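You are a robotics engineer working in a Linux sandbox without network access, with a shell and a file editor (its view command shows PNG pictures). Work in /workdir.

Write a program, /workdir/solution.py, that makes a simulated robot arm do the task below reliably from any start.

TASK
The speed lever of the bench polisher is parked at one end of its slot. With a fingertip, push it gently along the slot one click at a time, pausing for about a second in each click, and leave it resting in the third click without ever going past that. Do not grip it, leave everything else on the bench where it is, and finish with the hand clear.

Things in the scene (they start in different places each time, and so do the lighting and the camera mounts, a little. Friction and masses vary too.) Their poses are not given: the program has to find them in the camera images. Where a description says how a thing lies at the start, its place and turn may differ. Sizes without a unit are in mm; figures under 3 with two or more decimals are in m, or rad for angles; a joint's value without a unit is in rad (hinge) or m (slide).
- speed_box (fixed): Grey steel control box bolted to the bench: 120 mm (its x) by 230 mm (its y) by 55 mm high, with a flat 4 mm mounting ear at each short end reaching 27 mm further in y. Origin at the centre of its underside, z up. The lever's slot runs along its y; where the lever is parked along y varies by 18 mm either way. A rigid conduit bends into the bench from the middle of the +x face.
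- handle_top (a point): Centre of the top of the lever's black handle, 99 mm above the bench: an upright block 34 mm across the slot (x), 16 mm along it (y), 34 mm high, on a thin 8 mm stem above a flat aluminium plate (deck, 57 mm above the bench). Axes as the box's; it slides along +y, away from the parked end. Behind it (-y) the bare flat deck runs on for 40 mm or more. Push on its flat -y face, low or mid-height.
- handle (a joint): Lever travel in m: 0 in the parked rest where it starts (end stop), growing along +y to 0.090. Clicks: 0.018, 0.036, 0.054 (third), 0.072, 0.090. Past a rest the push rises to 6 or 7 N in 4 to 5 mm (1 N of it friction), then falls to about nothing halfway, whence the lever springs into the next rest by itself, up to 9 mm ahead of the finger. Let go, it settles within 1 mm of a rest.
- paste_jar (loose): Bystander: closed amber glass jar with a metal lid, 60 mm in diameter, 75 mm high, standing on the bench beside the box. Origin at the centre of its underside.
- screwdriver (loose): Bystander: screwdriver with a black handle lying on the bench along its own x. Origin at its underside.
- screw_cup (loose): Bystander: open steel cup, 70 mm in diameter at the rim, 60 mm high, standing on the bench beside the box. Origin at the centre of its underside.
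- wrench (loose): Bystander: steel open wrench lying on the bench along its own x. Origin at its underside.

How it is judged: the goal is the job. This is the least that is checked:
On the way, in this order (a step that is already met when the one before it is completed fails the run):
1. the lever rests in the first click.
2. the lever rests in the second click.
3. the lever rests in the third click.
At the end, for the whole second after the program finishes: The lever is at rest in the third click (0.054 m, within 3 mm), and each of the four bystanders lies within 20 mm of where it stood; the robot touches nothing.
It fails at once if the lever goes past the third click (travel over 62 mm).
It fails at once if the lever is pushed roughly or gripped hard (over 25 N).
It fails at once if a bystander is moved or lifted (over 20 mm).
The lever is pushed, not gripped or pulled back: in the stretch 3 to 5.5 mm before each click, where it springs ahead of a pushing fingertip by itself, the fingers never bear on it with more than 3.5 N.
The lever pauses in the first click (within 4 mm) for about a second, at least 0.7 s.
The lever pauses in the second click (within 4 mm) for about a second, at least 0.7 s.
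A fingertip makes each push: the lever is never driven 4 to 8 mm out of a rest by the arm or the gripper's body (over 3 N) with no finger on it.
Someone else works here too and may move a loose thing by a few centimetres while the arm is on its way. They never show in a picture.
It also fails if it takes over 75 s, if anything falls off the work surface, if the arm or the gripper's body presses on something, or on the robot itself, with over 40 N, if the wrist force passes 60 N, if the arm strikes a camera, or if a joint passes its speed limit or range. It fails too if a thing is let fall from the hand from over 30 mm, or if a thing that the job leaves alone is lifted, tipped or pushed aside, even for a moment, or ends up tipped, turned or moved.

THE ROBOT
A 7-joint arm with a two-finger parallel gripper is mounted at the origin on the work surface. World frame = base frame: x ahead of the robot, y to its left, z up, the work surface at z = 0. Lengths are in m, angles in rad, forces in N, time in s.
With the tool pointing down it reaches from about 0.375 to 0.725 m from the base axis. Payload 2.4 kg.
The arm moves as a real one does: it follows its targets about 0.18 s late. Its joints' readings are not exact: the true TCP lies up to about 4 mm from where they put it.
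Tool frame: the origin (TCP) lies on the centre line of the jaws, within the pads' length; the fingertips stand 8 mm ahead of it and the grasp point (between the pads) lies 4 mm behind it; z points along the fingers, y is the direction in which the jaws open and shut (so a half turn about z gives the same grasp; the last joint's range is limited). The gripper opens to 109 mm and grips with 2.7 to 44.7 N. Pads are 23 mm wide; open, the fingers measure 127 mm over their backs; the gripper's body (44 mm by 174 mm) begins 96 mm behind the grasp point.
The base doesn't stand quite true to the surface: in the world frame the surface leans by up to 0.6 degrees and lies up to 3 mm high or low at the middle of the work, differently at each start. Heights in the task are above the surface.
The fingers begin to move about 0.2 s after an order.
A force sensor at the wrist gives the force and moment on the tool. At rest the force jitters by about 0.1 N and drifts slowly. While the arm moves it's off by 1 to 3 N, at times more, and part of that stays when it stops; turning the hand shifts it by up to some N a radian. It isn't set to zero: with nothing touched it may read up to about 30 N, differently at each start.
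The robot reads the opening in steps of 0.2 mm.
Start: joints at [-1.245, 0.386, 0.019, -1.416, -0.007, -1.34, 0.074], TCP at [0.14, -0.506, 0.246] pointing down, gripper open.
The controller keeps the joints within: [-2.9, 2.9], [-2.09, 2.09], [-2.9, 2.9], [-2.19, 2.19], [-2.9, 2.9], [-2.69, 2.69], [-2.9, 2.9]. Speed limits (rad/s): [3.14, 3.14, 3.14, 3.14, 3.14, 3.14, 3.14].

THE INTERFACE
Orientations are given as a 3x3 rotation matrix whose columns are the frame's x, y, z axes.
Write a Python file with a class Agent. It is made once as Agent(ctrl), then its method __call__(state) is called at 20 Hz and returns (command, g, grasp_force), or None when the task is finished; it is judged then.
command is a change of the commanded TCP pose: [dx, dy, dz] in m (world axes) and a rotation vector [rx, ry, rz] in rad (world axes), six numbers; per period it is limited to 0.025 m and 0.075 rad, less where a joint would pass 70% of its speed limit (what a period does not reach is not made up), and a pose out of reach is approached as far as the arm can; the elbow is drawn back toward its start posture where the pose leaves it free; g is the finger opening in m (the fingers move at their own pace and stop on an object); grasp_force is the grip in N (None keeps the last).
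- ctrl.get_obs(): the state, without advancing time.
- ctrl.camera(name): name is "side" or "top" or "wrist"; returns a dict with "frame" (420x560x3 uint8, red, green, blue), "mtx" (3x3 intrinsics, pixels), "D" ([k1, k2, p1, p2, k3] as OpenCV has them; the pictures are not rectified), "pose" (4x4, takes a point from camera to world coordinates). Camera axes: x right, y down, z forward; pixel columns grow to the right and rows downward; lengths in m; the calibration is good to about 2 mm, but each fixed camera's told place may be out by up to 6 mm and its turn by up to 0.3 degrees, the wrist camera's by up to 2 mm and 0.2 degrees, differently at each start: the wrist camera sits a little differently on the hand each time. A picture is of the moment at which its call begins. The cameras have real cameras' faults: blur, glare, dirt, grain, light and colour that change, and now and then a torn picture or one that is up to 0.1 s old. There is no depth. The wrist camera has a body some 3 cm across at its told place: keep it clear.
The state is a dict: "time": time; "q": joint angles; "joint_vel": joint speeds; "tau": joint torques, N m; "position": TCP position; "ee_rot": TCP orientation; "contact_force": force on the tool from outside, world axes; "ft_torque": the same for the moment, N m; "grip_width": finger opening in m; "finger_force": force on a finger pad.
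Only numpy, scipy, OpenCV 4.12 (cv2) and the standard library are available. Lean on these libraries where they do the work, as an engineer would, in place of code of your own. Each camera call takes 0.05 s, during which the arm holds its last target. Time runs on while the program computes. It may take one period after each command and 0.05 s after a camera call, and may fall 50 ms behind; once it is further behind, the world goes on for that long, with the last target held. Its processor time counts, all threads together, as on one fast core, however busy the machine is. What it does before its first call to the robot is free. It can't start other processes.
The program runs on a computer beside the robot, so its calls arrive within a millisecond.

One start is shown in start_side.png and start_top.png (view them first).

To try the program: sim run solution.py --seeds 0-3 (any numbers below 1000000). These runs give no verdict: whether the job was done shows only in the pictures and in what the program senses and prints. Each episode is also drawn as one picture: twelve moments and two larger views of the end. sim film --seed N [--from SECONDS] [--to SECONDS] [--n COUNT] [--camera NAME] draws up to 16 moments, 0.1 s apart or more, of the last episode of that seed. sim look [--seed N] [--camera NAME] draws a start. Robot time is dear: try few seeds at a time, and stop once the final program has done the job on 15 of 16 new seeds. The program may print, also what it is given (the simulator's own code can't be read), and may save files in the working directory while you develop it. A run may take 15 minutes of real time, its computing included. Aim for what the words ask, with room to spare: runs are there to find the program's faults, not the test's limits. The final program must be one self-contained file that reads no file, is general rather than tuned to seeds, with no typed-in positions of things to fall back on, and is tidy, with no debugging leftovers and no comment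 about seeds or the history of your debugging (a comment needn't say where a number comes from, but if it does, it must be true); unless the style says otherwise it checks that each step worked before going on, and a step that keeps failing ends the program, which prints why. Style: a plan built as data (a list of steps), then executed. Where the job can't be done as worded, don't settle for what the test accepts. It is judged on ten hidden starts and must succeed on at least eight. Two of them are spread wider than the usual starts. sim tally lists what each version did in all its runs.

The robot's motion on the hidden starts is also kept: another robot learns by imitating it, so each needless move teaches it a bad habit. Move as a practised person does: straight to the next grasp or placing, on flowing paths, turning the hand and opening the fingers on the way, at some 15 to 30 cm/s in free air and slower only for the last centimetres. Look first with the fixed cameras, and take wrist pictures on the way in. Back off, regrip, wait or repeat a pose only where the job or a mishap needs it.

View /workdir/start_side.png

View /workdir/start_top.png

```bash
cd /workdir; ls -la; sim --help; sim run --help; sim look --help; sim film --help; nproc; python3 -c "import cv2, scipy; print(cv2.__version__, scipy.__version__)"
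```

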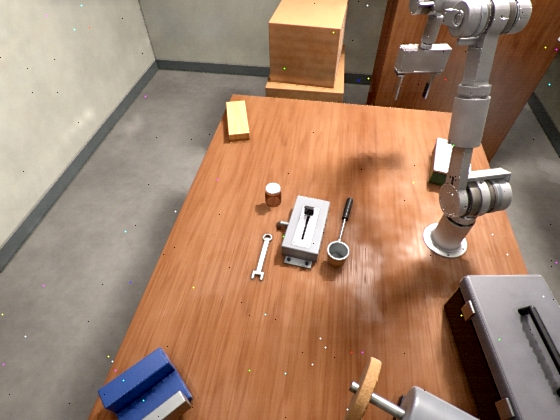

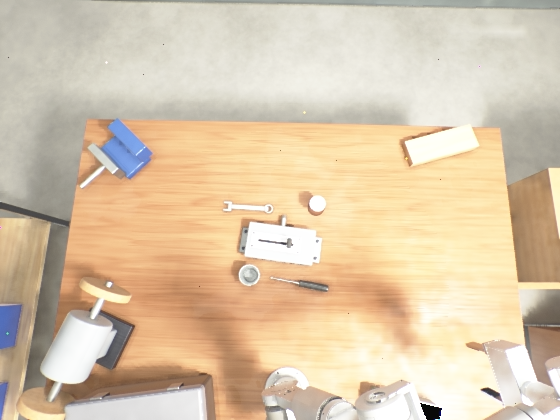

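```text
total 588
drwxr-xr-x  3 agent agent   4096 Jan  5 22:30 .
drwxr-xr-x 23 root  root    4096 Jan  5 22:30 ..
drwxr-xr-x  2 agent agent   4096 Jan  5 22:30 pics
-rw-r--r--  1 agent agent 332075 Jan  1  1970 start_side.png
-rw-r--r--  1 agent agent 253551 Jan  1  1970 start_top.png
usage: sim [-h] {run,look,film,tally} ...

positional arguments:
  {run,look,film,tally}

options:
  -h, --help            show this help message and exit
usage: sim run [-h] [--seeds SEEDS] [--film] program

positional arguments:
  program

options:
  -h, --help     show this help message and exit
  --seeds SEEDS
  --film
usage: sim look [-h] [--seed SEED] [--camera CAMERA]

options:
  -h, --help       show this help message and exit
  --seed SEED
  --camera CAMERA
usage: sim film [-h] [--seed SEED] [--from START] [--to STOP] [--n N]
                [--camera CAMERA]

options:
  -h, --help       show this help message and exit
  --seed SEED
  --from START
  --to STOP
  --n N
  --camera CAMERA
4
4.12.0 1.16.1
```

```bash
cd /workdir; for s in 1 2; do sim look --seed $s; done; sim look --seed 1 --camera wrist; ls pics
mkdir -p data; cat > grab.py <<'E'
import numpy as np, pickle, os
class Agent:
    def __init__(s, ctrl): s.c=ctrl
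    def __call__(s, st):
        d={n:[s.c.camera(n) for _ in range(3 if n!='wrist' else 1)] for n in ('top','side','wrist')}
        d['st']=st
        k=int(abs(d['top'][0]['frame'].astype(int).sum()))%1000000
        pickle.dump(d,open(f'data/s_{k}.pkl','wb'))
        np.set_printoptions(precision=4,suppress=True)
        print(k)
        if os.path.exists('verbose'):
          print(st)
          for n in ('top','side','wrist'): print(n,{a:b for a,b in d[n][0].items() if a!='frame'})
        return None
E
touch verbose; sim run grab.py --seeds 0; rm verbose; ls data pics
```

```text
picture: /workdir/pics/look_1.png
picture: /workdir/pics/look_2.png
picture: /workdir/pics/look_3.png
look_1.png
look_2.png
look_3.png
seed 0: ran (1.65 s)
  peaks (forces smoothed over 0.04 s; joint_speed as a share of its limit): {'wrist_N': 0.01, 'joint_speed': 0.0}
  printed:
    16838
    {'time': 0.0, 'q': array([-1.2429,  0.3857,  0.0219, -1.4193, -0.0047, -1.3383,  0.0758]), 'joint_vel': array([-0.0037, -0.0017, -0.0028, -0.0003,  0.0019,  0.0054,  0.0007]), 'tau': array([ -0.1605, -23.959 ,  -1.0507,   8.4966,  -0.3648,  -0.0058,
             0.0288]), 'position': array([ 0.1433, -0.5044,  0.2452]), 'ee_rot': array([[ 0.27  , -0.9628,  0.0029],
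           [-0.9628, -0.27  ,  0.0027],
           [-0.0018, -0.0035, -1.    ]]), 'contact_force': array([  3.3917,   6.2873, -10.5165]), 'ft_torque': array([ 0.2123, -0.0145,  0.0578]), 'finger_force': 0.0, 'grip_width': 0.108926}
    top {'mtx': array([[343.3588,   0.    , 282.2037],
           [  0.    , 342.9213, 209.5175],
           [  0.    ,   0.    ,   1.    ]]), 'D': array([-0.0541,  0.0611, -0.001 , -0.0001, -0.0206]), 'pose': array([[-0.0256, -0.9779,  0.2073,  0.3408],
           [-0.9996,  0.0266,  0.0023, -0.0037],
           [-0.0078, -0.2071, -0.9783,  1.2053],
           [ 0.    ,  0.    ,  0.    ,  1.    ]])}
    side {'mtx': array([[341.5038,   0.    , 284.6538],
           [  0.    , 341.0225, 210.1738],
           [  0.    ,   0.    ,   1.    ]]), 'D': array([-0.0514,  0.0587, -0.0005,  0.0008, -0.0193]), 'pose': array([[-0.9848, -0.1404,  0.1021,  0.4615],
           [-0.1731,  0.7487, -0.6399,  0.7314],
           [ 0.0134, -0.6478, -0.7617,  0.9549],
           [ 0.    ,  0.    ,  0.    ,  1.    ]])}
    wrist {'mtx': array([[370.0667,   0.    , 279.15  ],
           [  0.    , 370.0667, 204.1333],
           [  0.    ,   0.    ,   1.    ]]), 'D': array([0.0232, 0.    , 0.    , 0.    , 0.    ]), 'pose': array([[-0.9626, -0.2617, -0.0697,  0.1609],
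           [-0.2708,  0.9266,  0.261 , -0.5823],
           [-0.0037,  0.2701, -0.9628,  0.4145],
           [ 0.    ,  0.    ,  0.    ,  1.    ]])}
1 run
data:
s_16838.pkl

pics:
look_1.png
look_2.png
look_3.png
```

View /workdir/pics/look_1.png

View /workdir/pics/look_2.png

View /workdir/pics/look_3.png

```bash
cd /workdir; sim run grab.py --seeds 1-15 | grep -v peaks | grep -v printed | paste - - 
```

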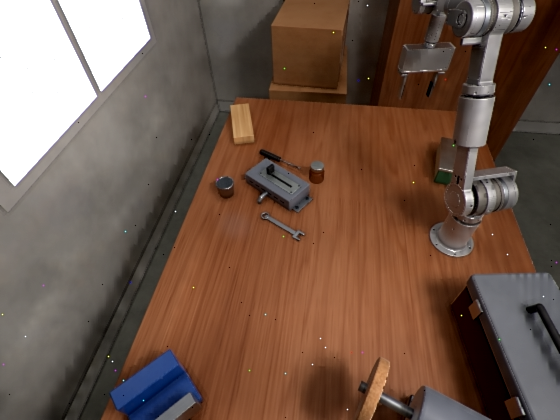

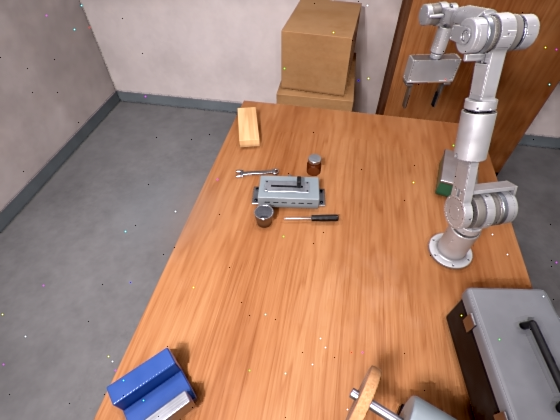

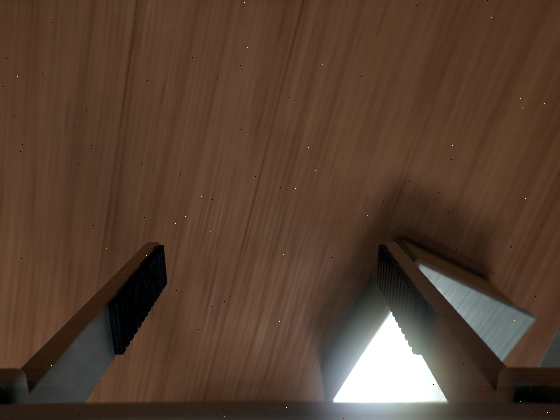

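```text
seed 1: ran (1.65 s)	    554086
seed 2: ran (1.65 s)	    189320
seed 3: ran (1.65 s)	    280773
seed 4: ran (1.65 s)	    766586
seed 5: ran (1.65 s)	    793042
seed 6: ran (1.65 s)	    748245
seed 7: ran (1.65 s)	    277766
seed 8: ran (1.65 s)	    882360
seed 9: ran (1.65 s)	    996104
seed 10: ran (1.65 s)	    727596
seed 11: ran (1.65 s)	    176528
seed 12: ran (1.65 s)	    830651
seed 13: ran (1.65 s)	    759044
seed 14: ran (1.65 s)	    806231
seed 15: ran (1.65 s)	    624017
15 run
```

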